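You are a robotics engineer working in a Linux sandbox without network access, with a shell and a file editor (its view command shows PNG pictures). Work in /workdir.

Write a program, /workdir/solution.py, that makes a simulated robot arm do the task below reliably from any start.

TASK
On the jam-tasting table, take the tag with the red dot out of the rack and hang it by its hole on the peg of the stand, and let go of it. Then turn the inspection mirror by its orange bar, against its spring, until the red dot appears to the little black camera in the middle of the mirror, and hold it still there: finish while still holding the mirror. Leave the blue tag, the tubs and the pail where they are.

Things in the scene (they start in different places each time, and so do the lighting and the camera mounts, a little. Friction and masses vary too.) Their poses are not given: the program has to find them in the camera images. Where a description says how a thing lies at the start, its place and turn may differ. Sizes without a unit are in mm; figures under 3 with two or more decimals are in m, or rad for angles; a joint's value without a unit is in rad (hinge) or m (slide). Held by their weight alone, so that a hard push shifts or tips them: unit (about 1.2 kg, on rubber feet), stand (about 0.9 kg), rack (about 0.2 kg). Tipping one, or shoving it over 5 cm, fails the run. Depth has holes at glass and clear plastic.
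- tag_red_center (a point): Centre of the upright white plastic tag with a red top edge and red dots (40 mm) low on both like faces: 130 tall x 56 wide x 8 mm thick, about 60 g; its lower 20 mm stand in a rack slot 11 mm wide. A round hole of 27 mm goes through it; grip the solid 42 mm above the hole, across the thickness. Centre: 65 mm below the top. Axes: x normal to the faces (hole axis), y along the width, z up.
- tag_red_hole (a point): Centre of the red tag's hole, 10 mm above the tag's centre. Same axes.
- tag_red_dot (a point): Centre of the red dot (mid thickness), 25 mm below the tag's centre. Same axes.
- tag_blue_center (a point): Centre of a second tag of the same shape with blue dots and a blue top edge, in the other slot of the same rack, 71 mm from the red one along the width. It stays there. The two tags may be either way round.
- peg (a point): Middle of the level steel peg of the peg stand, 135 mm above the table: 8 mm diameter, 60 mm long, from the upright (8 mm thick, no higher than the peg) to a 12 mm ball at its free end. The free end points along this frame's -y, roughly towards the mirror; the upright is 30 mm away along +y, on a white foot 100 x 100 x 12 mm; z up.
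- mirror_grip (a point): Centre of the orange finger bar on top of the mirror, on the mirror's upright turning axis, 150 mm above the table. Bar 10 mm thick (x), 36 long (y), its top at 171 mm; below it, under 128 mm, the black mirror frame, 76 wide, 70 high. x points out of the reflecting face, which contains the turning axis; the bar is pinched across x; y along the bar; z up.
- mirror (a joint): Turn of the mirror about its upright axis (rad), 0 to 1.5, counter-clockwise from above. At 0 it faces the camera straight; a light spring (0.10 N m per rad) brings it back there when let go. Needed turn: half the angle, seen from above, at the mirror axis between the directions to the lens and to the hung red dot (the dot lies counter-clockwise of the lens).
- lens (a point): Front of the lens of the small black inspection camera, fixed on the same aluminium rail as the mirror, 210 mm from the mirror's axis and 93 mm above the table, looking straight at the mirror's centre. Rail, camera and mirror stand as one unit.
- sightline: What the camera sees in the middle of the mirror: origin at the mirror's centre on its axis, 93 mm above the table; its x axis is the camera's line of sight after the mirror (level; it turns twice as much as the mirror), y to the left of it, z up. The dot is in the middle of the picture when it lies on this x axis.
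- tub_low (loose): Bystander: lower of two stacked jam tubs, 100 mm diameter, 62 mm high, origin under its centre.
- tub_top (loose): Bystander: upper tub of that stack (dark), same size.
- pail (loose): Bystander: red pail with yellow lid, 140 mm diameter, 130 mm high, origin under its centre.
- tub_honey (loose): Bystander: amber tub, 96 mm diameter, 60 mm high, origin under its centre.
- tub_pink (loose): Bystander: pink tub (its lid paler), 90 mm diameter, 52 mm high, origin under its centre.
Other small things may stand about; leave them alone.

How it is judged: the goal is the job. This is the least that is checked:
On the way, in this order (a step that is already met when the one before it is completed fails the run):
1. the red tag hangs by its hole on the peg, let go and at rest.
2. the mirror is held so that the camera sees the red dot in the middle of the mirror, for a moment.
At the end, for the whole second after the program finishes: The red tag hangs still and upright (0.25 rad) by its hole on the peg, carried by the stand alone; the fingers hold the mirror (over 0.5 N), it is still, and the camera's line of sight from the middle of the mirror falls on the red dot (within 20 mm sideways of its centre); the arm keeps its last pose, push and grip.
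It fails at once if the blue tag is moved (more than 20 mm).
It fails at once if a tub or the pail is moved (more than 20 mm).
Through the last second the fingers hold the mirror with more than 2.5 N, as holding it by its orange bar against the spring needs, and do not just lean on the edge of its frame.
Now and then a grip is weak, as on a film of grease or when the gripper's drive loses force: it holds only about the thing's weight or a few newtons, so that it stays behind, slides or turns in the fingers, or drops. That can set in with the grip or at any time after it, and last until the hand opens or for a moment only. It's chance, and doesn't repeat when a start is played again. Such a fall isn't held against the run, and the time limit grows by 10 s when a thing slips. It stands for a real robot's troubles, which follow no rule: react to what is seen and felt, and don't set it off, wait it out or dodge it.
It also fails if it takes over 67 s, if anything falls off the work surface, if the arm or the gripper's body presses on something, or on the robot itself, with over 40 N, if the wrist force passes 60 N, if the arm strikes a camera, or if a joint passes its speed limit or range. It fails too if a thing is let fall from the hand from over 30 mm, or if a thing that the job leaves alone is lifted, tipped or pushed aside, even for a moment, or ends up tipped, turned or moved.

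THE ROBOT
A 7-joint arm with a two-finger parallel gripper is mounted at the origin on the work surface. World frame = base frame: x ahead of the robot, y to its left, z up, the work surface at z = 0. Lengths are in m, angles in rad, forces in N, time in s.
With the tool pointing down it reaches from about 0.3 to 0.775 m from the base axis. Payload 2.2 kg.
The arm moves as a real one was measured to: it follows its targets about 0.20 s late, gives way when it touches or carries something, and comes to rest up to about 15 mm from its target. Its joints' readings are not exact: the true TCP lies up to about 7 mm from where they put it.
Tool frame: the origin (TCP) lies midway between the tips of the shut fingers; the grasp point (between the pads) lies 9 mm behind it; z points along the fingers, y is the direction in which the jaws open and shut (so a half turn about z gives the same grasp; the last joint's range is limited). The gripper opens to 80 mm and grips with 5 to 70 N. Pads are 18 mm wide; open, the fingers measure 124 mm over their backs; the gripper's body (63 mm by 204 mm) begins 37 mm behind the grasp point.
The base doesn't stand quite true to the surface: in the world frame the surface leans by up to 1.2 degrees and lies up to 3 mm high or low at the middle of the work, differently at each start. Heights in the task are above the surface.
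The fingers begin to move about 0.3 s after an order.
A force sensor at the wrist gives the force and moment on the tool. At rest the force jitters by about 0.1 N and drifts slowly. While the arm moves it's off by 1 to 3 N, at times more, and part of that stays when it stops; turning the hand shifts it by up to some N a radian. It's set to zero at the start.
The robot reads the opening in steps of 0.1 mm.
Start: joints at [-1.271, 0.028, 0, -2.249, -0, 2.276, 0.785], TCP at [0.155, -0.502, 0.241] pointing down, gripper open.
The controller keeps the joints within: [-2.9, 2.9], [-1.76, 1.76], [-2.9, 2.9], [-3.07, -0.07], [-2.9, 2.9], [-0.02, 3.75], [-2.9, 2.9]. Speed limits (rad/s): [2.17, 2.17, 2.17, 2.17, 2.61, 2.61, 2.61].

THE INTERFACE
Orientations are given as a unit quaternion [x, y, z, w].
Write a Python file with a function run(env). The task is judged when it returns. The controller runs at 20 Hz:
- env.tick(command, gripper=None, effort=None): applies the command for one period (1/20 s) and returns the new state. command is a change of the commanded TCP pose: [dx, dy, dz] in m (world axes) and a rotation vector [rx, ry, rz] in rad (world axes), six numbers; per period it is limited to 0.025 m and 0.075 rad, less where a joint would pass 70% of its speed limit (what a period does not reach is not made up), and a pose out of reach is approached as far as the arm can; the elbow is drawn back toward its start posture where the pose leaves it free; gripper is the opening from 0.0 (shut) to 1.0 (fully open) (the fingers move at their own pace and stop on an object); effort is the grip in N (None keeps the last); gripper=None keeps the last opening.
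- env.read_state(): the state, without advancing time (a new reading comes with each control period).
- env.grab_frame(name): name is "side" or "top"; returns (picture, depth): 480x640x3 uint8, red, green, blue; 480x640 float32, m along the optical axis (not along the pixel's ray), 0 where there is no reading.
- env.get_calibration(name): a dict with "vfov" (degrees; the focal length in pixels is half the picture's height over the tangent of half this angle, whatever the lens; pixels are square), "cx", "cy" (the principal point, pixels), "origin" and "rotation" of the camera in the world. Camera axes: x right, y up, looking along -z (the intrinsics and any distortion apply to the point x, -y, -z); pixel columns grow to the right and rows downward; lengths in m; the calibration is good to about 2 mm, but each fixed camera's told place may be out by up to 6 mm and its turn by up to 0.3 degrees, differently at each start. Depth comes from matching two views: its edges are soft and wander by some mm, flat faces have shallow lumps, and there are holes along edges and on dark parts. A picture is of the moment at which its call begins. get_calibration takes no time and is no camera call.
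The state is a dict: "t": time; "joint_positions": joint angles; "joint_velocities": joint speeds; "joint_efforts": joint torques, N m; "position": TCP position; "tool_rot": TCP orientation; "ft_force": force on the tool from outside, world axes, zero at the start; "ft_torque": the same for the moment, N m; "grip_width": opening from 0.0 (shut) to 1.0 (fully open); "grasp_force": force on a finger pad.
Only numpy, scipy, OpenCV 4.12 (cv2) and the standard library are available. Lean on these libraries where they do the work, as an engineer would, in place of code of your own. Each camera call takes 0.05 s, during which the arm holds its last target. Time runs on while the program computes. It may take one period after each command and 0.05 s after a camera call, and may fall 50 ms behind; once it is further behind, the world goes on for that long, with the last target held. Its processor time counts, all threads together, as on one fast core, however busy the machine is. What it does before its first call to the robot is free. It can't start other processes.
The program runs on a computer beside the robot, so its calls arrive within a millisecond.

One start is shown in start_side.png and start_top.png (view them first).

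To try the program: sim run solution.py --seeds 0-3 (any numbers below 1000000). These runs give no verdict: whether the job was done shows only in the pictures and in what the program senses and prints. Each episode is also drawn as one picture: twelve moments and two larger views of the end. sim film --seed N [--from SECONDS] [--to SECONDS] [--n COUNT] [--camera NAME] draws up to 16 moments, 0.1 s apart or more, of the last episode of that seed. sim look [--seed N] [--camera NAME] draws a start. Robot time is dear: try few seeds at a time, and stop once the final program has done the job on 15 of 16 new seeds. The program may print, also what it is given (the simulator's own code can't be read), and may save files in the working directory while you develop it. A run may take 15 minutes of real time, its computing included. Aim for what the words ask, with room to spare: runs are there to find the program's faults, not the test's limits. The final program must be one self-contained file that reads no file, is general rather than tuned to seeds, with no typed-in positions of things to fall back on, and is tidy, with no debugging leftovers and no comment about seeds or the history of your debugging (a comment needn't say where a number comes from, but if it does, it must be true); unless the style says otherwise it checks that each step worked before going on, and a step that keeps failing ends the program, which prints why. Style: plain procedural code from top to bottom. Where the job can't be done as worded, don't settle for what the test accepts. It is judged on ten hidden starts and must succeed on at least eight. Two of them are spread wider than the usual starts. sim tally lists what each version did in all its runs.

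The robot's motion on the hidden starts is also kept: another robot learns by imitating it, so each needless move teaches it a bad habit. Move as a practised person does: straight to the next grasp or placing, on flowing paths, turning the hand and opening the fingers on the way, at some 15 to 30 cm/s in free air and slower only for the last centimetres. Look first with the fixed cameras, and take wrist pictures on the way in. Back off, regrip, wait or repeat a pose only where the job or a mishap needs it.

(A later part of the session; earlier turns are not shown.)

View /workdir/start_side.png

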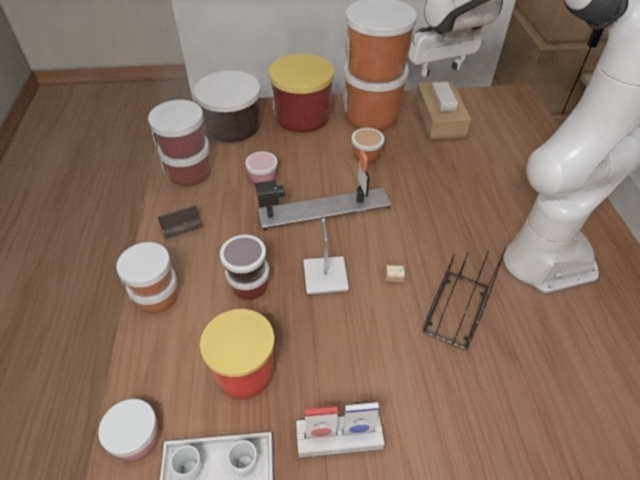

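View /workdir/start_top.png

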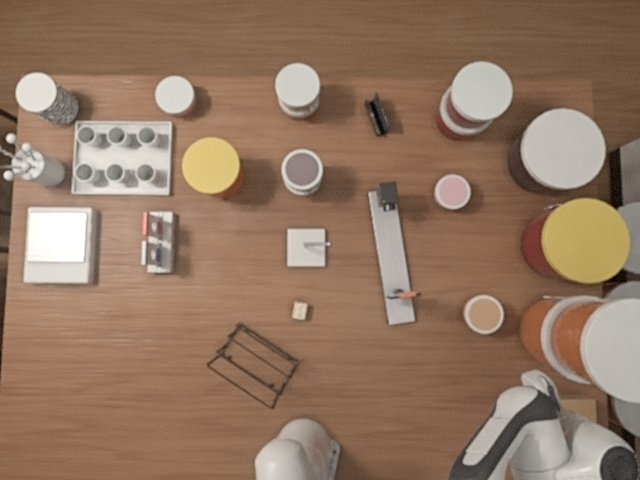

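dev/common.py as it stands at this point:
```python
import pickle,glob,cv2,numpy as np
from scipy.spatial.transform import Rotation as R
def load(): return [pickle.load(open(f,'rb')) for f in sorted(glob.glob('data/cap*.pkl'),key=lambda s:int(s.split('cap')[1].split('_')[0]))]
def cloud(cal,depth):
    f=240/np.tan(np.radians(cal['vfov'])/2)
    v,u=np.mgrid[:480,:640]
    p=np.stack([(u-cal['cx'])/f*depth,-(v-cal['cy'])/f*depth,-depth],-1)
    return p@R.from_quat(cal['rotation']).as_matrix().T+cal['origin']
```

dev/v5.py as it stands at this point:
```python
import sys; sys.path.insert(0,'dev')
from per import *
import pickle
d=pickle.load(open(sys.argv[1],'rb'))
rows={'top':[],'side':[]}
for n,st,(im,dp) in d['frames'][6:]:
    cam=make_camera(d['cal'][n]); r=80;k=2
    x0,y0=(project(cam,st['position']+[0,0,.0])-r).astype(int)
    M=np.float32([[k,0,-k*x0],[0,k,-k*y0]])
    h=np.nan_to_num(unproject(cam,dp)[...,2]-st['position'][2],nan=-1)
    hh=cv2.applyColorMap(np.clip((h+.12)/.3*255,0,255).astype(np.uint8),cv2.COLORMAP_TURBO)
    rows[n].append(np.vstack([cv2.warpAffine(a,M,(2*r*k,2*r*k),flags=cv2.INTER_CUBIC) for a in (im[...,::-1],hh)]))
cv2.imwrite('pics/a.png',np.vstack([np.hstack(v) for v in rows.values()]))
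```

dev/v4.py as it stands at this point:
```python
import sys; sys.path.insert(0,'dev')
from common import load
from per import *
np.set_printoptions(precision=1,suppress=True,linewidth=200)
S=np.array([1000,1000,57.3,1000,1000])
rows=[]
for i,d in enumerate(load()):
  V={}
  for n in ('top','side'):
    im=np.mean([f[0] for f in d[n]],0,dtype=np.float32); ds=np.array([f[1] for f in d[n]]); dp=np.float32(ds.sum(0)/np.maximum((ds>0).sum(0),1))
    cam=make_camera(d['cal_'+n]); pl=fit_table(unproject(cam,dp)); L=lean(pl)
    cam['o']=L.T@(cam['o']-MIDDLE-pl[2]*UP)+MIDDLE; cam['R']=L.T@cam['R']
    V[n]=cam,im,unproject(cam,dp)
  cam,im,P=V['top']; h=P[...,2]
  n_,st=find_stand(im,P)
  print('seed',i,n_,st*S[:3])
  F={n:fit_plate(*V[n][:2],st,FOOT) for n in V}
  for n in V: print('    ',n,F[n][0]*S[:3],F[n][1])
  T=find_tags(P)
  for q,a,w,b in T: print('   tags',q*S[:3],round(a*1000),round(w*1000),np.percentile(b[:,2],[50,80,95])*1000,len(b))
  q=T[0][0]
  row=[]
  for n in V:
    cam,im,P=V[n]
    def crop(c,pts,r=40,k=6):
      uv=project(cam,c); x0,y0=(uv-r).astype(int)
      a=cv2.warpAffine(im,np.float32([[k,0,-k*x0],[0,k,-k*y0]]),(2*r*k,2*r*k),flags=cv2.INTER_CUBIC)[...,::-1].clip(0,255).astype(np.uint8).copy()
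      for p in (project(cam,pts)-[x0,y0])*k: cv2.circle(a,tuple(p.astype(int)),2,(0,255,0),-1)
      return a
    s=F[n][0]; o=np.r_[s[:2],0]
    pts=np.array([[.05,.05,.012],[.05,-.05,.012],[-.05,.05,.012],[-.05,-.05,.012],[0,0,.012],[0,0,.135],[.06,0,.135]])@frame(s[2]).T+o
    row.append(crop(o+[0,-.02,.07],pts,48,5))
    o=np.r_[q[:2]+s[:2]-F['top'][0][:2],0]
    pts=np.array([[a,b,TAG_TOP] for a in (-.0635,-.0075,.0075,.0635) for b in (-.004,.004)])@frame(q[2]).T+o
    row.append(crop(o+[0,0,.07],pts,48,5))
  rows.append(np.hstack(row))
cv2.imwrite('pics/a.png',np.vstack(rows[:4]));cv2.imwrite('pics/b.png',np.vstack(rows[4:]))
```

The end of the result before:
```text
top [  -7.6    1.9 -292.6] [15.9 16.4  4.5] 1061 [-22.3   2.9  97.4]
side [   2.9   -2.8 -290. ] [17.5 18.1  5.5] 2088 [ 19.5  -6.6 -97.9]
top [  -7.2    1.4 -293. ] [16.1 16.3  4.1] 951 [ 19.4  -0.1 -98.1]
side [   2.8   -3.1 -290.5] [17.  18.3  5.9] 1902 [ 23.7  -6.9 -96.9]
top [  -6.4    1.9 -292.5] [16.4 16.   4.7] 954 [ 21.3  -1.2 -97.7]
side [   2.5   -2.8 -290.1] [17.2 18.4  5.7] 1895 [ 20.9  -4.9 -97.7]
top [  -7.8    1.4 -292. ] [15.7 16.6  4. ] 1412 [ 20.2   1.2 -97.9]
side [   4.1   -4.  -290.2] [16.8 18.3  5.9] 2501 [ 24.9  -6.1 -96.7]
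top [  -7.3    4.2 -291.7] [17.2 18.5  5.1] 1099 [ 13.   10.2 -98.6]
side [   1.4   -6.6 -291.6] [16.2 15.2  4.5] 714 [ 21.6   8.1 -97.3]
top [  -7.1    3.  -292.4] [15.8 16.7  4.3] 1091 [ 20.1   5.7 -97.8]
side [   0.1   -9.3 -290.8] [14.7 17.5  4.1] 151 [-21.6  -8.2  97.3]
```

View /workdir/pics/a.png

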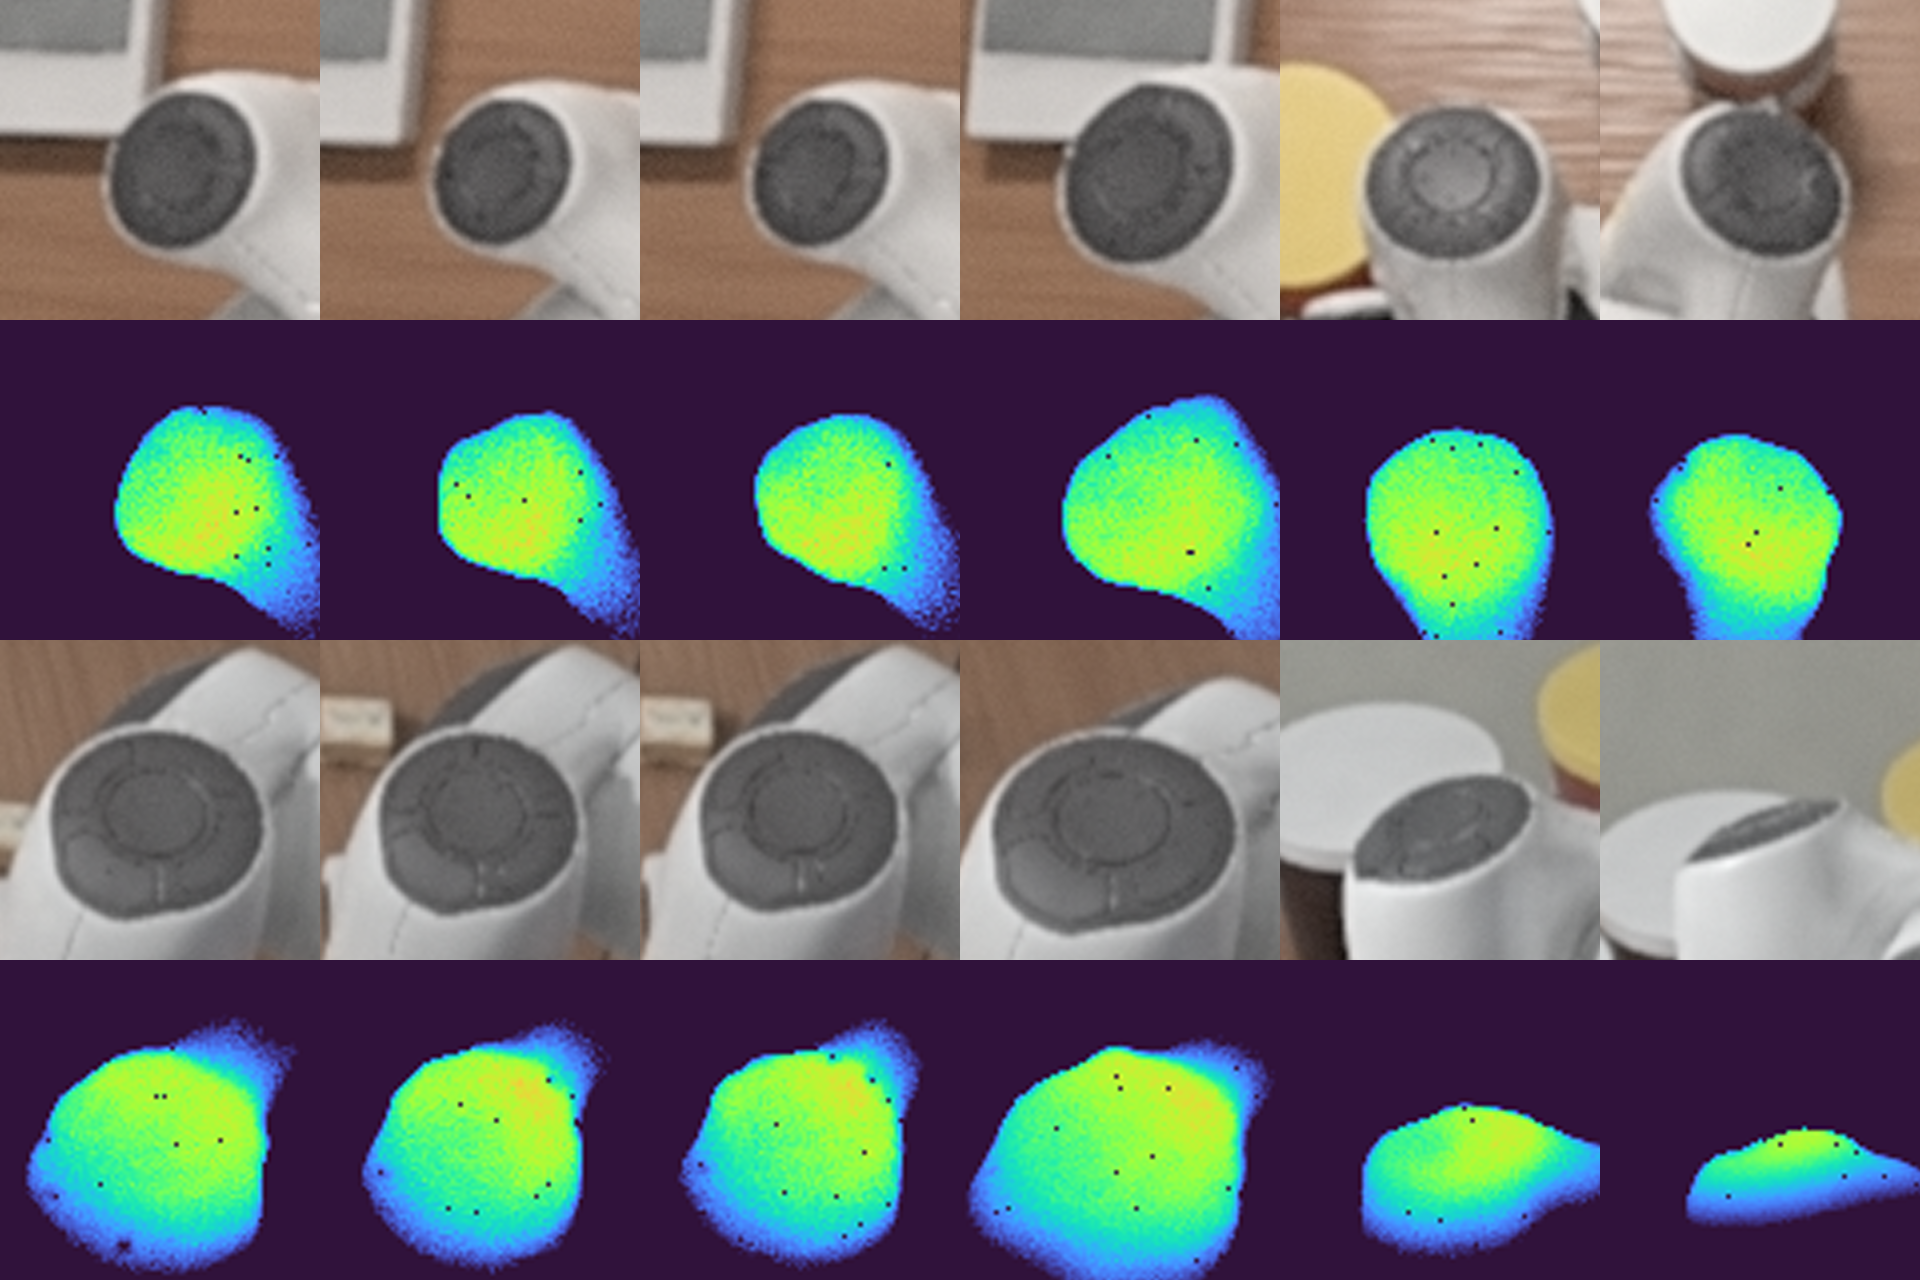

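```bash
cd /workdir; cat > solution.py <<'E'
"""Hang the red tag on the peg, then turn the mirror until its camera sees the red dot.

All places are in the table frame: the world frame levelled so that the table is z = 0.
A hand pose is (x, y, z, yaw, pitch, lean) of the TCP, all angles zero when pointing down:
pitch tips the line of the jaws, lean turns the hand about that line.
"""
from types import SimpleNamespace

import cv2
import numpy as np
from scipy import ndimage
from scipy.optimize import least_squares
from scipy.spatial.transform import Rotation

cv2.setNumThreads(1)

UP = np.array([0.0, 0.0, 1.0])
PIVOT = np.array([0.5, 0.0, 0.0])   # the table frame is levelled about this point

# Sizes of the things (m).
FOOT = (0.100, 0.100, 0.012)
RAIL = (0.356, 0.070, 0.012)
AXIS_ON_RAIL = -0.098               # mirror axis, from the middle of the rail
PEG_HEIGHT, BALL_OUT, HANG_OUT = 0.135, 0.062, 0.034
TAG_WIDTH, TAG_THICK, TAG_TOP = 0.056, 0.008, 0.134
TOP_TO_HOLE, HOLE_TO_DOT, DOT_TO_END = 0.055, 0.035, 0.040
DOT_RADIUS, HOLE_PLAY = 0.020, 0.0095
BAR_THICK, BAR_TOP = 0.010, 0.171

# The arm: modified DH rows (a, d, quarter turns), and each joint's dead band (rad).
LINKS = [(0, 0.333, 0), (0, 0, -1), (0, 0.316, 1), (0.0825, 0, 1),
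         (-0.0825, 0.384, -1), (0, 0, 1), (0.088, 0, 1)]
DEAD_BAND = np.array([0.003, 0.008, 0.003, 0.007, 0.016, 0.006, 0.013])
WRIST_CAP = np.array([-0.002, 0.0, -0.291])   # dark disc on the wrist, from the TCP
DT = 0.05
BLEND = np.hanning(12)[1:-1] / np.hanning(12).sum()   # rounds the corners of a path

FAST, NEAR, SLOW = 0.28, 0.14, 0.055   # m/s
TURN_RATE = 0.9                        # rad/s
GRIP_DEPTH = 0.029                     # fingertips below the top of the tag or bar
JAWS_READY, JAWS_MAX = 0.036, 0.080
GRIP_FORCE = 40.0
TRIES = 4


class Failed(Exception):
    """A step cannot be done."""


# ---------------------------------------------------------------- geometry

def wrap(angle, period=2 * np.pi):
    return (angle + period / 2) % period - period / 2


def heading(yaw):
    return np.array([np.cos(yaw), np.sin(yaw), 0.0])


def turn(yaw):
    return Rotation.from_rotvec(yaw * UP).as_matrix()


def on_table(place):
    return np.array([place[0], place[1], 0.0])


def bearing(vector):
    return np.arctan2(vector[1], vector[0])


def attitude(pose):
    return Rotation.from_euler("ZXY", [pose[3], pose[4] + np.pi, pose[5]])


def shifted(pose, step):
    return pose + np.r_[step, 0, 0, 0]


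# ---------------------------------------------------------------- cameras

def make_camera(env, name):
    cal = env.get_calibration(name)
    focal = 240 / np.tan(np.radians(cal["vfov"]) / 2)
    v, u = np.mgrid[:480, :640].astype(np.float32)
    rays = np.dstack([(u - cal["cx"]) / focal, (cal["cy"] - v) / focal, -np.ones_like(u)])
    return SimpleNamespace(name=name, focal=focal, centre=np.array([cal["cx"], cal["cy"]]),
                           rays=np.float32(rays), origin=np.array(cal["origin"]),
                           axes=Rotation.from_quat(cal["rotation"]).as_matrix())


def move_camera(cam, rotation, source, target):
    """Correct a camera's mount so that what it saw at source it now sees at target."""
    cam.origin = rotation @ (cam.origin - source) + target
    cam.axes = rotation @ cam.axes


def grab(env, cam, count=1):
    """A view: the mean picture and depth of some frames."""
    pictures, depths = zip(*[env.grab_frame(cam.name) for _ in range(count)])
    readings = sum(np.float32(d > 0) for d in depths)
    depth = sum(depths) / np.where(readings > 0, readings, np.float32(np.nan))
    return SimpleNamespace(cam=cam, rgb=sum(np.float32(p) for p in pictures) / count, depth=depth)


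def cloud(view):
    cam = view.cam
    return cv2.transform(cam.rays * view.depth[..., None], np.c_[cam.axes, cam.origin])


def sample(image, cam, points):
    """The image's values where a 2-D array of points appears; NaN outside the picture."""
    local = (points - cam.origin) @ cam.axes
    pixels = cam.centre + cam.focal * local[..., :2] / local[..., 2:] * [-1, 1]
    return cv2.remap(image, np.float32(pixels), None, cv2.INTER_LINEAR, borderValue=[np.nan] * 3)


def redness(rgb):
    red, green, blue = np.moveaxis(rgb, -1, 0)
    return np.nan_to_num((red - green - 1.5 * abs(green - blue)) / (red + 10))


def blobs(points, mask, bridge):
    """The points of each patch of the mask, gaps of `bridge` pixels being closed."""
    joined = cv2.dilate(np.uint8(mask), np.ones((bridge, bridge)))
    _, labels, boxes, _ = cv2.connectedComponentsWithStats(joined)
    for label, (x, y, w, h, area) in enumerate(boxes):
        if label and area > 50 + bridge ** 2:
            box = np.s_[y:y + h, x:x + w]
            yield points[box][(labels[box] == label) & mask[box]]


def rectangle(points):
    """Place (x, y, yaw), length and width of the tightest rectangle around the points."""
    (x, y), sides, degrees = cv2.minAreaRect(np.float32(points[:, :2] * 1000))
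    yaw = np.radians(degrees + 90 * (sides[1] > sides[0]))
    return np.array([x / 1000, y / 1000, yaw]), max(sides) / 1000, min(sides) / 1000


# ---------------------------------------------------------------- finding the things

def fit_table(view):
    """Rotation and middle point of the table as one camera sees it."""
    p = cloud(view)[::4, ::4].reshape(-1, 3) - PIVOT
    p = p[(abs(p) < [0.35, 0.55, 0.03]).all(1)]
    terms = np.c_[p[:, :2], np.ones(len(p))]
    keep = np.ones(len(p), bool)
    for tolerance in (0.010, 0.006, 0.004, 0.004):
        plane = np.linalg.lstsq(terms[keep], p[keep, 2], rcond=None)[0]
        keep = abs(terms @ plane - p[:, 2]) < tolerance
    return Rotation.from_rotvec([plane[1], -plane[0], 0]), PIVOT + plane[2] * UP


def find_stand_and_rail(view):
    """Rough places of the stand's foot (yaw along the peg) and the rail (yaw to the lens)."""
    points = cloud(view)
    height = points[..., 2]
    high = points[(height > 0.105) & (height < 0.18)]
    pale = view.rgb[..., 2] > 0.8 * view.rgb[..., 0]
    stands, rails = [], []
    for blob in blobs(points, pale & (height > 0.004) & (height < 0.022), 3):
        place, length, width = rectangle(blob)
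        if abs(length - FOOT[0]) < 0.02 and abs(width - FOOT[1]) < 0.03:
            for yaw in place[2] + np.arange(4) * np.pi / 2:
                p = (high - on_table(place)) @ turn(yaw)
                peg = (abs(p - [0.04, 0, 0.125]) < [0.025, 0.012, 0.025]).all(1)
                stands.append((peg.sum(), [*place[:2], wrap(yaw)]))
        elif length > 0.18 and abs(width - RAIL[1]) < 0.025:
            p = (high - on_table(place)) @ turn(place[2])
            bar = (abs(p - [0, 0, 0.165]) < [length / 2 + 0.04, 0.03, 0.02]).all(1)
            if bar.any():
                along = np.median(p[bar, 0])
                middle = on_table(place) + (along + np.sign(along) * AXIS_ON_RAIL) * heading(place[2])
                rails.append((bar.sum(), [*middle[:2], wrap(place[2] + np.pi * (along > 0))]))
    if not stands or max(stands)[0] < 3:
        raise Failed("the peg stand is not to be seen")
    if not rails:
        raise Failed("the mirror's rail is not to be seen")
    return np.array(max(stands)[1]), np.array(max(rails)[1])


def fit_plate(view, place, size):
    """Refine the place of a pale plate from the edges of its top face."""
    along, half = np.linspace(-0.42, 0.42, 24), np.full(24, 0.5)
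    rim = np.r_[np.c_[half, along], np.c_[-half, along], np.c_[along, half], np.c_[along, -half]]
    rim = np.c_[rim * size[:2], np.full(len(rim), size[2])]
    outward = np.repeat([[1, 0, 0], [-1, 0, 0], [0, 1, 0], [0, -1, 0]], 24, axis=0)
    blue, height = view.rgb[..., 2].copy(), cloud(view)[..., 2].copy()

    def outline(q):
        return on_table(q) + rim @ turn(q[2]).T

    for reach in (0.020, 0.008, 0.005):
        points, normals = outline(place), outward @ turn(place[2]).T
        steps = np.arange(-reach, reach, 0.0005)
        probes = points[:, None] + steps[:, None] * normals[:, None]
        profile = sample(blue, view.cam, probes)
        drop = np.nan_to_num(-ndimage.gaussian_filter1d(profile, 2.5, order=1, mode="nearest"))
        weight = np.maximum(drop - 0.7 * drop.max(1, keepdims=True), 0) + 1e-9
        weight *= abs(steps - steps[drop.argmax(1), None]) < 0.003
        edge = points + normals * (weight @ steps / weight.sum(1))[:, None]
        # Leave out faint and hidden edges, and those that merge with the plate's own side.
        to_camera = view.cam.origin - on_table(place)
        use = (drop.max(1) > 1.5) & ~(sample(height, view.cam, probes) > 0.03).any(1)
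        use &= normals @ to_camera < 0.3 * to_camera[2]
        start = place

        def misfit(q):
            return 1000 * np.r_[((outline(q) - edge) * normals).sum(1)[use], 0.02 * (q - start)]

        fit = least_squares(misfit, start, loss="cauchy", f_scale=120 * reach, x_scale="jac", ftol=1e-3)
        place = fit.x
    return place if np.sum(abs(fit.fun) < 1.5) > 24 else None


def find_racked_tag(views):
    """Place (x, y, yaw along its width) of the red tag standing in the rack, or None."""
    points = cloud(views[0])
    height = points[..., 2]
    tall = np.uint8(height > 0.112)
    bulky = cv2.morphologyEx(tall, cv2.MORPH_CLOSE, np.ones((3, 3)))
    bulky = cv2.dilate(cv2.erode(bulky, np.ones((13, 13))), np.ones((19, 19)))
    x, z = np.meshgrid(np.linspace(-0.018, 0.018, 10), np.linspace(0.03, TAG_TOP, 40))
    face = np.dstack([x, 0 * x, z])
    found = []
    for blob in blobs(points, (tall > bulky) & (height < 0.15), 13):
        pair, length, width = rectangle(blob)
        if 0.105 < length < 0.145 and width < 0.035:
            for side in (-1, 1):
                foot = on_table(pair) + side * 0.0355 * heading(pair[2])
                probes = foot + face @ turn(pair[2]).T
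                red = sum(np.mean(redness(sample(v.rgb, v.cam, probes)) > 0.25) for v in views)
                found.append((red, [*foot[:2], pair[2]]))
    if not found or max(found)[0] < 0.05:
        return None
    rough = np.array(max(found)[1])

    # The red top edge gives a finer place than depth does.
    x, y = np.meshgrid(np.arange(-0.038, 0.0385, 0.001), np.arange(-0.014, 0.0145, 0.001))
    patch = on_table(rough) + np.dstack([x, y, 0 * x + TAG_TOP - 0.003]) @ turn(rough[2]).T
    places = []
    for view in views:
        red = redness(sample(view.rgb, view.cam, patch))
        labels, _ = ndimage.label(red > max(0.22, 0.55 * red.max()))
        edge = labels == np.bincount(labels.ravel(), labels.ravel() > 0).argmax()
        if labels.any() and 0.048 < np.ptp(x[edge]) < 0.064 and y[edge].std() < 0.005:
            dx, dy, x0, y0 = cv2.fitLine(np.float32(patch[edge][:, :2]), cv2.DIST_L2, 0, 0, 0).ravel()
            places.append([x0, y0, rough[2] + wrap(np.arctan2(dy, dx) - rough[2], np.pi)])
    return np.mean(places, axis=0) if places else rough


def survey(env):
    """Level both cameras on the table, make them agree, and find the things."""
    cams = [make_camera(env, name) for name in ("top", "side")]
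    views = [grab(env, cam, 2) for cam in cams]
    slopes, middles = zip(*[fit_table(view) for view in views])
    for cam, slope, middle in zip(cams, slopes, middles):
        move_camera(cam, slope.inv().as_matrix(), middle, PIVOT)

    stand, rail = find_stand_and_rail(views[0])
    stands = [fit_plate(view, stand, FOOT) for view in views]
    rails = [fit_plate(view, rail, RAIL) for view in views]
    if any(place is None for place in stands) or rails[0] is None:
        raise Failed("the edges of the stand or the rail cannot be made out")
    if rails[1] is None:
        rails[1] = rails[0] + (stands[1] - stands[0]) * [1, 1, 0]
    stand, rail = np.mean(stands, axis=0), np.mean(rails, axis=0)
    for cam, own_stand, own_rail in zip(cams, stands, rails):
        twist = wrap(bearing(rail - stand) - bearing(own_rail - own_stand)) + rail[2] - own_rail[2]
        move_camera(cam, turn(twist / 2), on_table(own_stand), on_table(stand))

    # Room for the tag to come down between the ball and whatever stands in front of it.
    p = (cloud(views[0]).reshape(-1, 3) - on_table(stand)) @ turn(stand[2])
    ahead = p[(p[:, 0] > BALL_OUT + 0.014) & (abs(p[:, 1]) < 0.034) & (p[:, 2] > 0.05), 0]
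    room = np.sort(np.r_[ahead, [1.0] * 4])[3] - BALL_OUT - 0.006

    return SimpleNamespace(
        top=cams[0], side=cams[1], slope=Rotation.concatenate(slopes).mean(),
        middle=np.mean(middles, axis=0), tag=find_racked_tag(views),
        peg_root=on_table(stand) + PEG_HEIGHT * UP, peg_yaw=stand[2],
        entry_out=BALL_OUT + 0.006 + np.clip(room / 2, 0.009, 0.016),
        axis=on_table(rail) + AXIS_ON_RAIL * heading(rail[2]), rail_yaw=rail[2])


def find_tag(view, dot, axes, swing=0.6):
    """Measure the red tag, expected with its dot and axes (normal, width, up) near those given.

    Returns the dot's centre and the axes, turned about the normal as found; None if not seen.
    """
    cam, points = view.cam, cloud(view)
    normal = axes[:, 0] * np.sign(axes[:, 0] @ (cam.origin - dot))
    grid = np.arange(-0.07, 0.0705, 0.001)
    flat = np.dstack(np.meshgrid(grid, grid))
    face = dot + normal * TAG_THICK / 2 + flat @ axes[:, 1:].T

    # Depth on the red pixels tells where the face lies; their outline tells where the dot is.
    off = (sample(points, cam, face) - face) @ normal
    red = (redness(sample(view.rgb, cam, face)) > 0.2) & (abs(off) < 0.02)
    if red.sum() < 400:
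        return None
    face += np.median(off[red]) * normal
    off = (sample(points, cam, face) - face) @ normal
    rgb = np.nan_to_num(sample(view.rgb, cam, face))
    red = redness(rgb) * ~(abs(off) > 0.012)
    radius = np.hypot(*np.mgrid[-24:25, -24:25]) / 1000
    disc = np.float32(radius < DOT_RADIUS)
    match = cv2.filter2D(np.float32(red), -1, disc - (radius < 0.0245) * (1 - disc))
    centre = flat.reshape(-1, 2)[match.argmax()]
    apart = np.linalg.norm(flat - centre, axis=2)
    level = np.median(red[apart < 0.015])
    spot = (red > level / 2) & (apart < DOT_RADIUS + 0.004)
    if level < 0.2 or spot.sum() < 700:
        return None
    centre = cv2.minEnclosingCircle(np.float32(flat[spot] * 1000))[0]
    centre = np.array(centre) / 1000

    # Turn the outline about the dot until it lies on edges of both colour and depth.
    run = np.linspace(-0.036, 0.03, 23)
    across = np.linspace(-0.024, 0.024, 17)
    rim = np.r_[TAG_WIDTH / 2 + 1j * run, -TAG_WIDTH / 2 + 1j * run, across - 1j * DOT_TO_END]
    outward = np.repeat([1, -1, -1j], [23, 23, 17])
    rolls = np.arange(-swing, swing, 0.01)
    layers = np.dstack([rgb / 150, abs(off) < 0.005]).astype(np.float32)

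    def ring(margin):
        z = (complex(*centre) + np.exp(1j * rolls)[:, None] * (rim + margin * outward)) * 1000 + 70
        return cv2.remap(layers, np.float32(z.real), np.float32(z.imag), cv2.INTER_LINEAR)

    colour_step = np.minimum(np.linalg.norm((ring(-0.0015) - ring(0.0015))[..., :3], axis=2), 0.4)
    depth_step = (ring(-0.004) - ring(0.005))[..., 3]
    roll = rolls[(2 * colour_step + depth_step).sum(1).argmax()]
    dot = face[70, 70] - normal * TAG_THICK / 2 + axes[:, 1:] @ centre
    return dot, axes @ Rotation.from_rotvec([roll, 0, 0]).as_matrix()


# ---------------------------------------------------------------- moving the arm

def make_arm(env, scene):
    arm = SimpleNamespace(env=env, scene=scene, eye=np.zeros(3), eye_goal=np.zeros(3),
                          drift=np.zeros(6), extra=np.zeros(6), jaws=JAWS_MAX)
    sense(arm, env.read_state())
    yaw, pitch, lean = arm.rotation.as_euler("ZXY")
    arm.goal = arm.sent = np.r_[arm.position, yaw, 0, 0]
    arm.goals = [arm.goal] * len(BLEND)
    arm.history = [arm.goal] * 6
    return arm


def sense(arm, state):
    """Take in a state; the pose is put in the table frame and corrected by the cameras."""
    level = arm.scene.slope.inv()
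    arm.state = state
    arm.position = level.apply(state["position"] - arm.scene.middle) + PIVOT + arm.eye
    arm.rotation = level * Rotation.from_quat(state["tool_rot"])
    arm.force = np.array(state["ft_force"])
    arm.width = state["grip_width"] * JAWS_MAX


def jacobian(state):
    link, axes, origins = np.eye(4), [], []
    for (a, d, quarters), q in zip(LINKS, state["joint_positions"]):
        ca, sa, c, s = 1 - abs(quarters), quarters, np.cos(q), np.sin(q)
        link = link @ [[c, -s, 0, a], [s * ca, c * ca, -sa, -sa * d],
                       [s * sa, c * sa, ca, ca * d], [0, 0, 0, 1]]
        axes.append(link[:3, 2])
        origins.append(link[:3, 3])
    return np.c_[np.cross(axes, state["position"] - np.array(origins)), axes].T


def twist(pose, position, rotation):
    """Shift and rotation vector that lead from a position and rotation to the pose."""
    return np.r_[pose[:3] - position, (attitude(pose) * rotation.inv()).as_rotvec()]


def tick(arm):
    """One period: follow the smoothed goal, making up for friction and sag in the joints."""
    arm.goals = arm.goals[1:] + [arm.goal]
    pose = BLEND @ arm.goals
    step = twist(pose, arm.sent[:3], attitude(arm.sent))
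    error = twist(np.mean(arm.history[:5], axis=0), arm.position, arm.rotation)
    jac = jacobian(arm.state)
    joint_speeds = np.linalg.pinv(jac) @ (step / DT + 3 * error)
    calm = 1 / (1 + (np.linalg.norm(step[:3]) / DT / 0.1) ** 2)
    arm.drift = np.clip(arm.drift + 0.10 * calm * error, -0.06, 0.06)
    extra = arm.drift + 0.5 * error + jac @ (DEAD_BAND * np.tanh(joint_speeds / 0.03))
    extra = arm.extra + np.clip(extra - arm.extra, -0.006, 0.006)
    eye_step = 0.25 * (arm.eye_goal - arm.eye)
    command = step + extra - arm.extra - np.r_[eye_step, 0, 0, 0]
    arm.sent, arm.extra, arm.eye = pose, extra, arm.eye + eye_step
    arm.history = arm.history[1:] + [pose]
    command = arm.scene.slope.apply(command.reshape(2, 3)).ravel()
    sense(arm, arm.env.tick(command, gripper=arm.jaws / JAWS_MAX, effort=GRIP_FORCE))


def halt(arm):
    """Drop the rest of the path and stay where the hand is."""
    arm.goal = np.r_[arm.position, np.mean(arm.history[:5], axis=0)[3:]]
    arm.goals = [arm.goal] * len(BLEND)
    arm.history = [arm.goal] * 6


def guarded_tick(arm, stop):
    tick(arm)
    if stop and stop():
        halt(arm)
        return False
    return True


def move(arm, pose, speed, stop=None):
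    """Lead the goal straight to the pose; the next move blends in. False if stopped."""
    start, change = arm.goal, pose - arm.goal
    seconds = max(np.linalg.norm(change[:3]) / speed, np.linalg.norm(change[3:]) / TURN_RATE)
    for share in np.linspace(0, 1, max(round(seconds / DT), 1) + 1)[1:]:
        arm.goal = start + share * change
        if not guarded_tick(arm, stop):
            return False
    return True


def settle(arm, near=0.0015, square=0.015, stop=None):
    """Wait until the hand has arrived, for two seconds at most. False if stopped."""
    for _ in range(40):
        error = twist(arm.goal, arm.position, arm.rotation)
        if np.linalg.norm(error[:3]) < near and np.linalg.norm(error[3:]) < square:
            break
        if not guarded_tick(arm, stop):
            return False
    return True


def pushed(arm, newtons):
    """A test for whether the wrist force has changed by that much from now."""
    before = arm.force
    return lambda: np.linalg.norm(arm.force - before) > newtons


def look(arm, cam):
    """One view, with the hand's position and rotation at that moment."""
    sense(arm, arm.env.read_state())
    view = grab(arm.env, cam)
    arm.history = arm.history[1:] + arm.history[-1:]
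    return view, arm.position, arm.rotation


def sight_wrist(arm):
    """Correct the joints' idea of where the hand is by the dark cap on the wrist."""
    def squareness(cam):
        ray = arm.position + 0.3 * UP - cam.origin
        return -(ray @ cam.axes[:, 2] + ray[2]) / np.linalg.norm(ray)

    cam = max(arm.scene.top, arm.scene.side, key=squareness)
    view, position, rotation = look(arm, cam)
    wrist = rotation.as_matrix() @ turn(np.pi / 4 - arm.state["joint_positions"][6])
    x, y = np.meshgrid(*[np.arange(-0.055, 0.0555, 0.001)] * 2)
    patch = position + (WRIST_CAP + np.dstack([x, y, 0.2 * x])) @ wrist.T
    seen = (sample(cloud(view), cam, patch) - position) @ wrist - WRIST_CAP
    grey = sample(view.rgb, cam, patch).mean(2)
    near = (abs(seen[..., 2]) < 0.025) & (np.hypot(seen[..., 0], seen[..., 1]) < 0.055)
    if near.sum() < 3000:
        return
    dark = near & (grey < np.percentile(grey[near], [20, 92]).mean())
    dark = ndimage.binary_fill_holes(ndimage.binary_opening(dark, iterations=2)) & near
    offset = wrist @ seen[dark].mean(0) if dark.any() else np.zeros(3)
    if 3000 < dark.sum() < 5000 and np.linalg.norm(arm.eye + offset) < 0.02:
        arm.eye_goal = arm.eye + offset


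def nearest_yaw(arm, yaw, place, onward=0.0):
    """Of the two hand yaws that give the same grasp, the nearer that the last joint can reach."""
    def cost(option):
        last_joint = bearing(place) + np.pi / 4 - np.array([option, option + onward])
        return abs(option - arm.goal[3]) + 10 * max(abs(last_joint).max() - 2.55, 0)

    return min(wrap(yaw, np.pi) + np.pi * np.arange(-1, 2), key=cost)


def travel(arm, pose):
    """Cross the table to the pose, bowing out around the robot's base."""
    start = arm.goal
    middle = on_table(start + pose) / 2
    bow = middle * max(0.40 / np.linalg.norm(middle) - 1, 0)
    for share in (0.25, 0.5, 0.75, 1.0):
        move(arm, shifted(start + share * (pose - start), bow * 4 * share * (1 - share)), FAST)


def close_on(arm, thickness):
    """Shut the fingers; True if they hold something of that thickness."""
    arm.jaws = 0.0
    for _ in range(40):
        before = arm.width
        tick(arm)
        if arm.state["grasp_force"] > 2 and before - arm.width < 0.0001 or arm.width < 0.002:
            break
    return abs(arm.width - thickness) < 0.002


def open_to(arm, width):
    arm.jaws = width
    for _ in range(30):
        if arm.width > width - 0.012:
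            break
        tick(arm)


def reach_down(arm, grasp):
    """Come down on an upright edge, sighting the wrist on the way. False if something is hit."""
    arm.jaws = JAWS_READY
    travel(arm, shifted(grasp, (GRIP_DEPTH + 0.06) * UP))
    move(arm, shifted(grasp, (GRIP_DEPTH + 0.01) * UP), NEAR)
    sight_wrist(arm)
    hit = pushed(arm, 7.0)
    return move(arm, grasp, 1.4 * SLOW, hit) and settle(arm, stop=hit)


# ---------------------------------------------------------------- the job

def pick_tag(arm, scene):
    if scene.tag is None:
        raise Failed("the red tag is not to be seen in the rack")
    place = on_table(scene.tag) + (TAG_TOP - GRIP_DEPTH) * UP
    grasp = np.r_[place, nearest_yaw(arm, scene.tag[2], place), 0, 0]
    if not (reach_down(arm, grasp) and close_on(arm, TAG_THICK)):
        return False
    move(arm, shifted(grasp, 0.02 * UP), 1.6 * SLOW)
    return True


def hang_tag(arm, scene):
    out = heading(scene.peg_yaw)
    yaw = nearest_yaw(arm, scene.peg_yaw + np.pi / 2, scene.peg_root)
    hover = np.r_[on_table(scene.peg_root + scene.entry_out * out) + 0.272 * UP, yaw, 0, 0]

    def lost():
        return arm.width < TAG_THICK / 2

    sight = scene.side.origin - hover[:3] + 0.07 * UP
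    tilt = np.arctan2(sight[2], -sight @ out) - 0.56
    tilted = hover + [0, 0, 0, 0, tilt * np.sign(heading(yaw + np.pi / 2) @ -out), 0]
    lifted = np.r_[arm.goal[:2], 0.268, arm.goal[3:]]
    way = on_table(hover - lifted) / np.linalg.norm(on_table(hover - lifted))
    if not (move(arm, lifted, FAST * 0.8, lost) and move(arm, shifted(tilted, -0.075 * way), FAST, lost)
            and move(arm, shifted(tilted, -0.01 * way), NEAR, lost)):
        return None
    view, position, rotation = look(arm, scene.side)
    axes = rotation.apply([[0, 1, 0], [-1, 0, 0], [0, 0, -1]]).T
    seen = find_tag(view, position - (TOP_TO_HOLE + HOLE_TO_DOT - GRIP_DEPTH) * axes[:, 2], axes)
    if seen is None:
        return None
    hole = rotation.inv().apply(seen[0] + HOLE_TO_DOT * seen[1][:, 2] - position)
    print("hole", hole * 1000, "roll", rotation.inv().apply(seen[1][:, 2]))

    def with_hole_at(along, rise=0.0):
        return np.r_[scene.peg_root + along * out + rise * UP - attitude(hover).apply(hole), hover[3:]]

    entry = with_hole_at(scene.entry_out)
    move(arm, np.r_[entry[:2], hover[2:]], NEAR)
    move(arm, shifted(arm.goal, -0.02 * UP), 1.4 * SLOW)
    hit = pushed(arm, 4.0)
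    if not (move(arm, entry, NEAR, hit) and settle(arm, 0.004, stop=hit)):
        return None
    hit = pushed(arm, 2.5)
    if not (move(arm, with_hole_at(HANG_OUT), SLOW, hit) and settle(arm, 0.008, stop=hit)):
        return None
    before = arm.force[2]
    landed = lambda: arm.force[2] - before > 1.2
    free = move(arm, with_hole_at(HANG_OUT, -HOLE_PLAY - 0.006), 0.02, landed) and settle(arm, stop=landed)
    print("landed", not free, (arm.position - with_hole_at(HANG_OUT)[:3]) * 1000)
    if free:
        return None
    open_to(arm, JAWS_READY)
    move(arm, shifted(arm.goal, 0.065 * UP), NEAR)
    return True


def hung_dot(arm, scene):
    dot = scene.peg_root + HANG_OUT * heading(scene.peg_yaw) - (HOLE_PLAY + HOLE_TO_DOT) * UP
    seen = find_tag(look(arm, scene.side)[0], dot, turn(scene.peg_yaw))
    print("hung", arm.state["t"], seen and ((seen[0] - dot) @ turn(scene.peg_yaw) * 1000, seen[1][2, 1]))
    return dot


def turn_mirror(arm, scene):
    dot = scene.peg_root + HANG_OUT * heading(scene.peg_yaw)
    needed = wrap(bearing(dot - scene.axis) - scene.rail_yaw) / 2
    place = scene.axis + (BAR_TOP - GRIP_DEPTH) * UP
    grasp = np.r_[place, nearest_yaw(arm, scene.rail_yaw + np.pi / 2, place, needed), 0, 0]
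    ok = reach_down(arm, grasp)
    hung_dot(arm, scene)
    ok = ok and close_on(arm, BAR_THICK)
    print("bar", ok, arm.width, needed)
    hung_dot(arm, scene)
    move(arm, grasp + [0, 0, 0, needed, 0, 0], NEAR)
    settle(arm, 0.002, 0.005)
    for _ in range(5):
        hung_dot(arm, scene)
        tick(arm)
    print("end", twist(arm.goal, arm.position, arm.rotation) * 1000, arm.width, arm.state["grasp_force"])


def run(env):
    try:
        scene = survey(env)
        arm = make_arm(env, scene)
        if not (pick_tag(arm, scene) and hang_tag(arm, scene)):
            raise Failed("tag")
        turn_mirror(arm, scene)
    except Failed as why:
        print("Gave up:", why)
E
cat > dev/off.py <<'E'
import sys,time; sys.path[:0]=['dev','.']
from common import load
from solution import *
import solution as S, pickle
np.set_printoptions(precision=1,suppress=True,linewidth=200)
class Fake:
    def __init__(s,d): s.d=d; s.k=0
    def get_calibration(s,n): return s.d['cal_'+n]
    def grab_frame(s,n): s.k+=1; return s.d[n][s.k%len(s.d[n])]
if __name__=='__main__':
  fp=S.fit_plate
  def w(v,p,s):
    r=fp(v,p,s); print('    ',v.cam.name,s[0],None if r is None else r*[1000,1000,1000]); return r
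  S.fit_plate=w
  rows=[]
  for i,d in enumerate(load()):
    e=Fake(d); t=time.process_time(); sc=survey(e); t=time.process_time()-t
    print(i,'%.2fs'%t,'tag',sc.tag*1000,'entry %.1f'%(sc.entry_out*1000),sc.axis*1000)
    row=[]
    for cam in (sc.top,sc.side):
      v=grab(e,cam,4)
      def crop(c,pts,r=24,k=10):
        pr=lambda P:(lambda l:cam.centre+cam.focal*l[...,:2]/l[...,2:]*[-1,1])((P-cam.origin)@cam.axes)
        x0,y0=(pr(c)-r).astype(int)
        a=cv2.warpAffine(v.rgb,np.float32([[k,0,-k*x0],[0,k,-k*y0]]),(2*r*k,2*r*k),flags=cv2.INTER_CUBIC)[...,::-1].clip(0,255).astype(np.uint8).copy()
        for p in (pr(pts)-[x0,y0])*k: cv2.circle(a,tuple(p.astype(int)),2,(0,255,0),-1)
        return a
      pts=np.array([[a,b,z] for a in (-.005,.005) for b in (-.018,.018) for z in (.171,)]+[[0,b,z] for b in (-.038,.038) for z in (.058,.128)])@turn(sc.rail_yaw).T+sc.axis
      row.append(crop(sc.axis+.12*UP,pts))
      pts=np.array([[a,b,TAG_TOP] for a in (-.028,.028) for b in (-.004,.004)]+[[a,b,TAG_TOP-.09+z] for a,z in((-.02,0),(.02,0),(0,.02),(0,-.02)) for b in [(.004 if (cam.origin-on_table(sc.tag))@turn(sc.tag[2])[:,1]>0 else -.004)]])@turn(sc.tag[2]).T+on_table(sc.tag)
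      row.append(crop(on_table(sc.tag)+.1*UP,pts))
    rows.append(np.hstack(row))
  cv2.imwrite('pics/a.png',np.vstack(rows[:4]));cv2.imwrite('pics/b.png',np.vstack(rows[4:8]))
E
python3 dev/off.py
```

View /workdir/pics/a.png

```text
     top 0.1 [  503.8   234.9 -1457.8]
     side 0.1 [  496.2   235.5 -1456.9]
     top 0.356 [ 584.3 -329.1 -197.4]
     side 0.356 [ 579.8 -330.7 -191.3]
0 0.12s tag [451.5 438.2  90.5] entry 84.0 [ 485.9 -311.     0. ]
     top 0.1 [  659.8   154.  -1792.3]
     side 0.1 [  662.7   160.  -1789.5]
     top 0.356 [ 513.8 -215.2 -164.5]
     side 0.356 [ 518.3 -209.7 -158.8]
1 0.29s tag [ 528.6  248.5 2469. ] entry 82.1 [ 419.3 -196.7    0. ]
     top 0.1 [  591.6   208.7 -1614.3]
     side 0.1 [  596.6   199.3 -1615.8]
     top 0.356 [ 530.  -246.3  178.9]
     side 0.356 [ 534.9 -256.5  188.9]
2 0.27s tag [395.1 359.4 373.3] entry 84.0 [ 436.1 -269.4    0. ]
     top 0.1 [  507.     69.1 -1741.5]
     side 0.1 [  511.     70.1 -1734.4]
     top 0.356 [ 654.1 -148.5 -173.3]
     side 0.356 [ 660.6 -148.6 -164.4]
3 0.25s tag [567.5 212.5 141.4] entry 84.0 [ 560.8 -132.1    0. ]
     top 0.1 [  579.1    52.8 -1740.9]
     side 0.1 [  579.1    57.7 -1743.2]
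     top 0.356 [ 482.8 -183.5   36.1]
     side 0.356 [ 484.5 -178.9   28.8]
4 0.27s tag [ 582.8  273.8 3048.1] entry 84.0 [ 385.7 -184.4    0. ]
     top 0.1 [  588.2     8.4 -1802.5]
     side 0.1 [  589.8     9.3 -1796.1]
     top 0.356 [ 543.4 -146.6  -89.9]
     side 0.356 [ 546.5 -146.   -80.1]
5 0.27s tag [ 495.4  274.8 2472.5] entry 84.0 [ 447.3 -138.     0. ]
     top 0.1 [  689.4    38.3 -1650.6]
     side 0.1 [  693.1    41.7 -1659.5]
     top 0.356 [ 491.6 -183.6  -45.9]
     side 0.356 [ 493.4 -181.1  -52.9]
6 0.28s tag [498.1 376.1 348.9] entry 84.0 [ 394.6 -177.5    0. ]
     top 0.1 [  623.    160.9 -1401. ]
     side 0.1 [  626.6   164.  -1404.3]
     top 0.356 [ 514.  -217.4 -105.3]
     side 0.356 [ 517.1 -216.3 -108.2]
7 0.28s tag [ 405.4  332.8 3107.7] entry 84.0 [ 418.1 -206.4    0. ]
```

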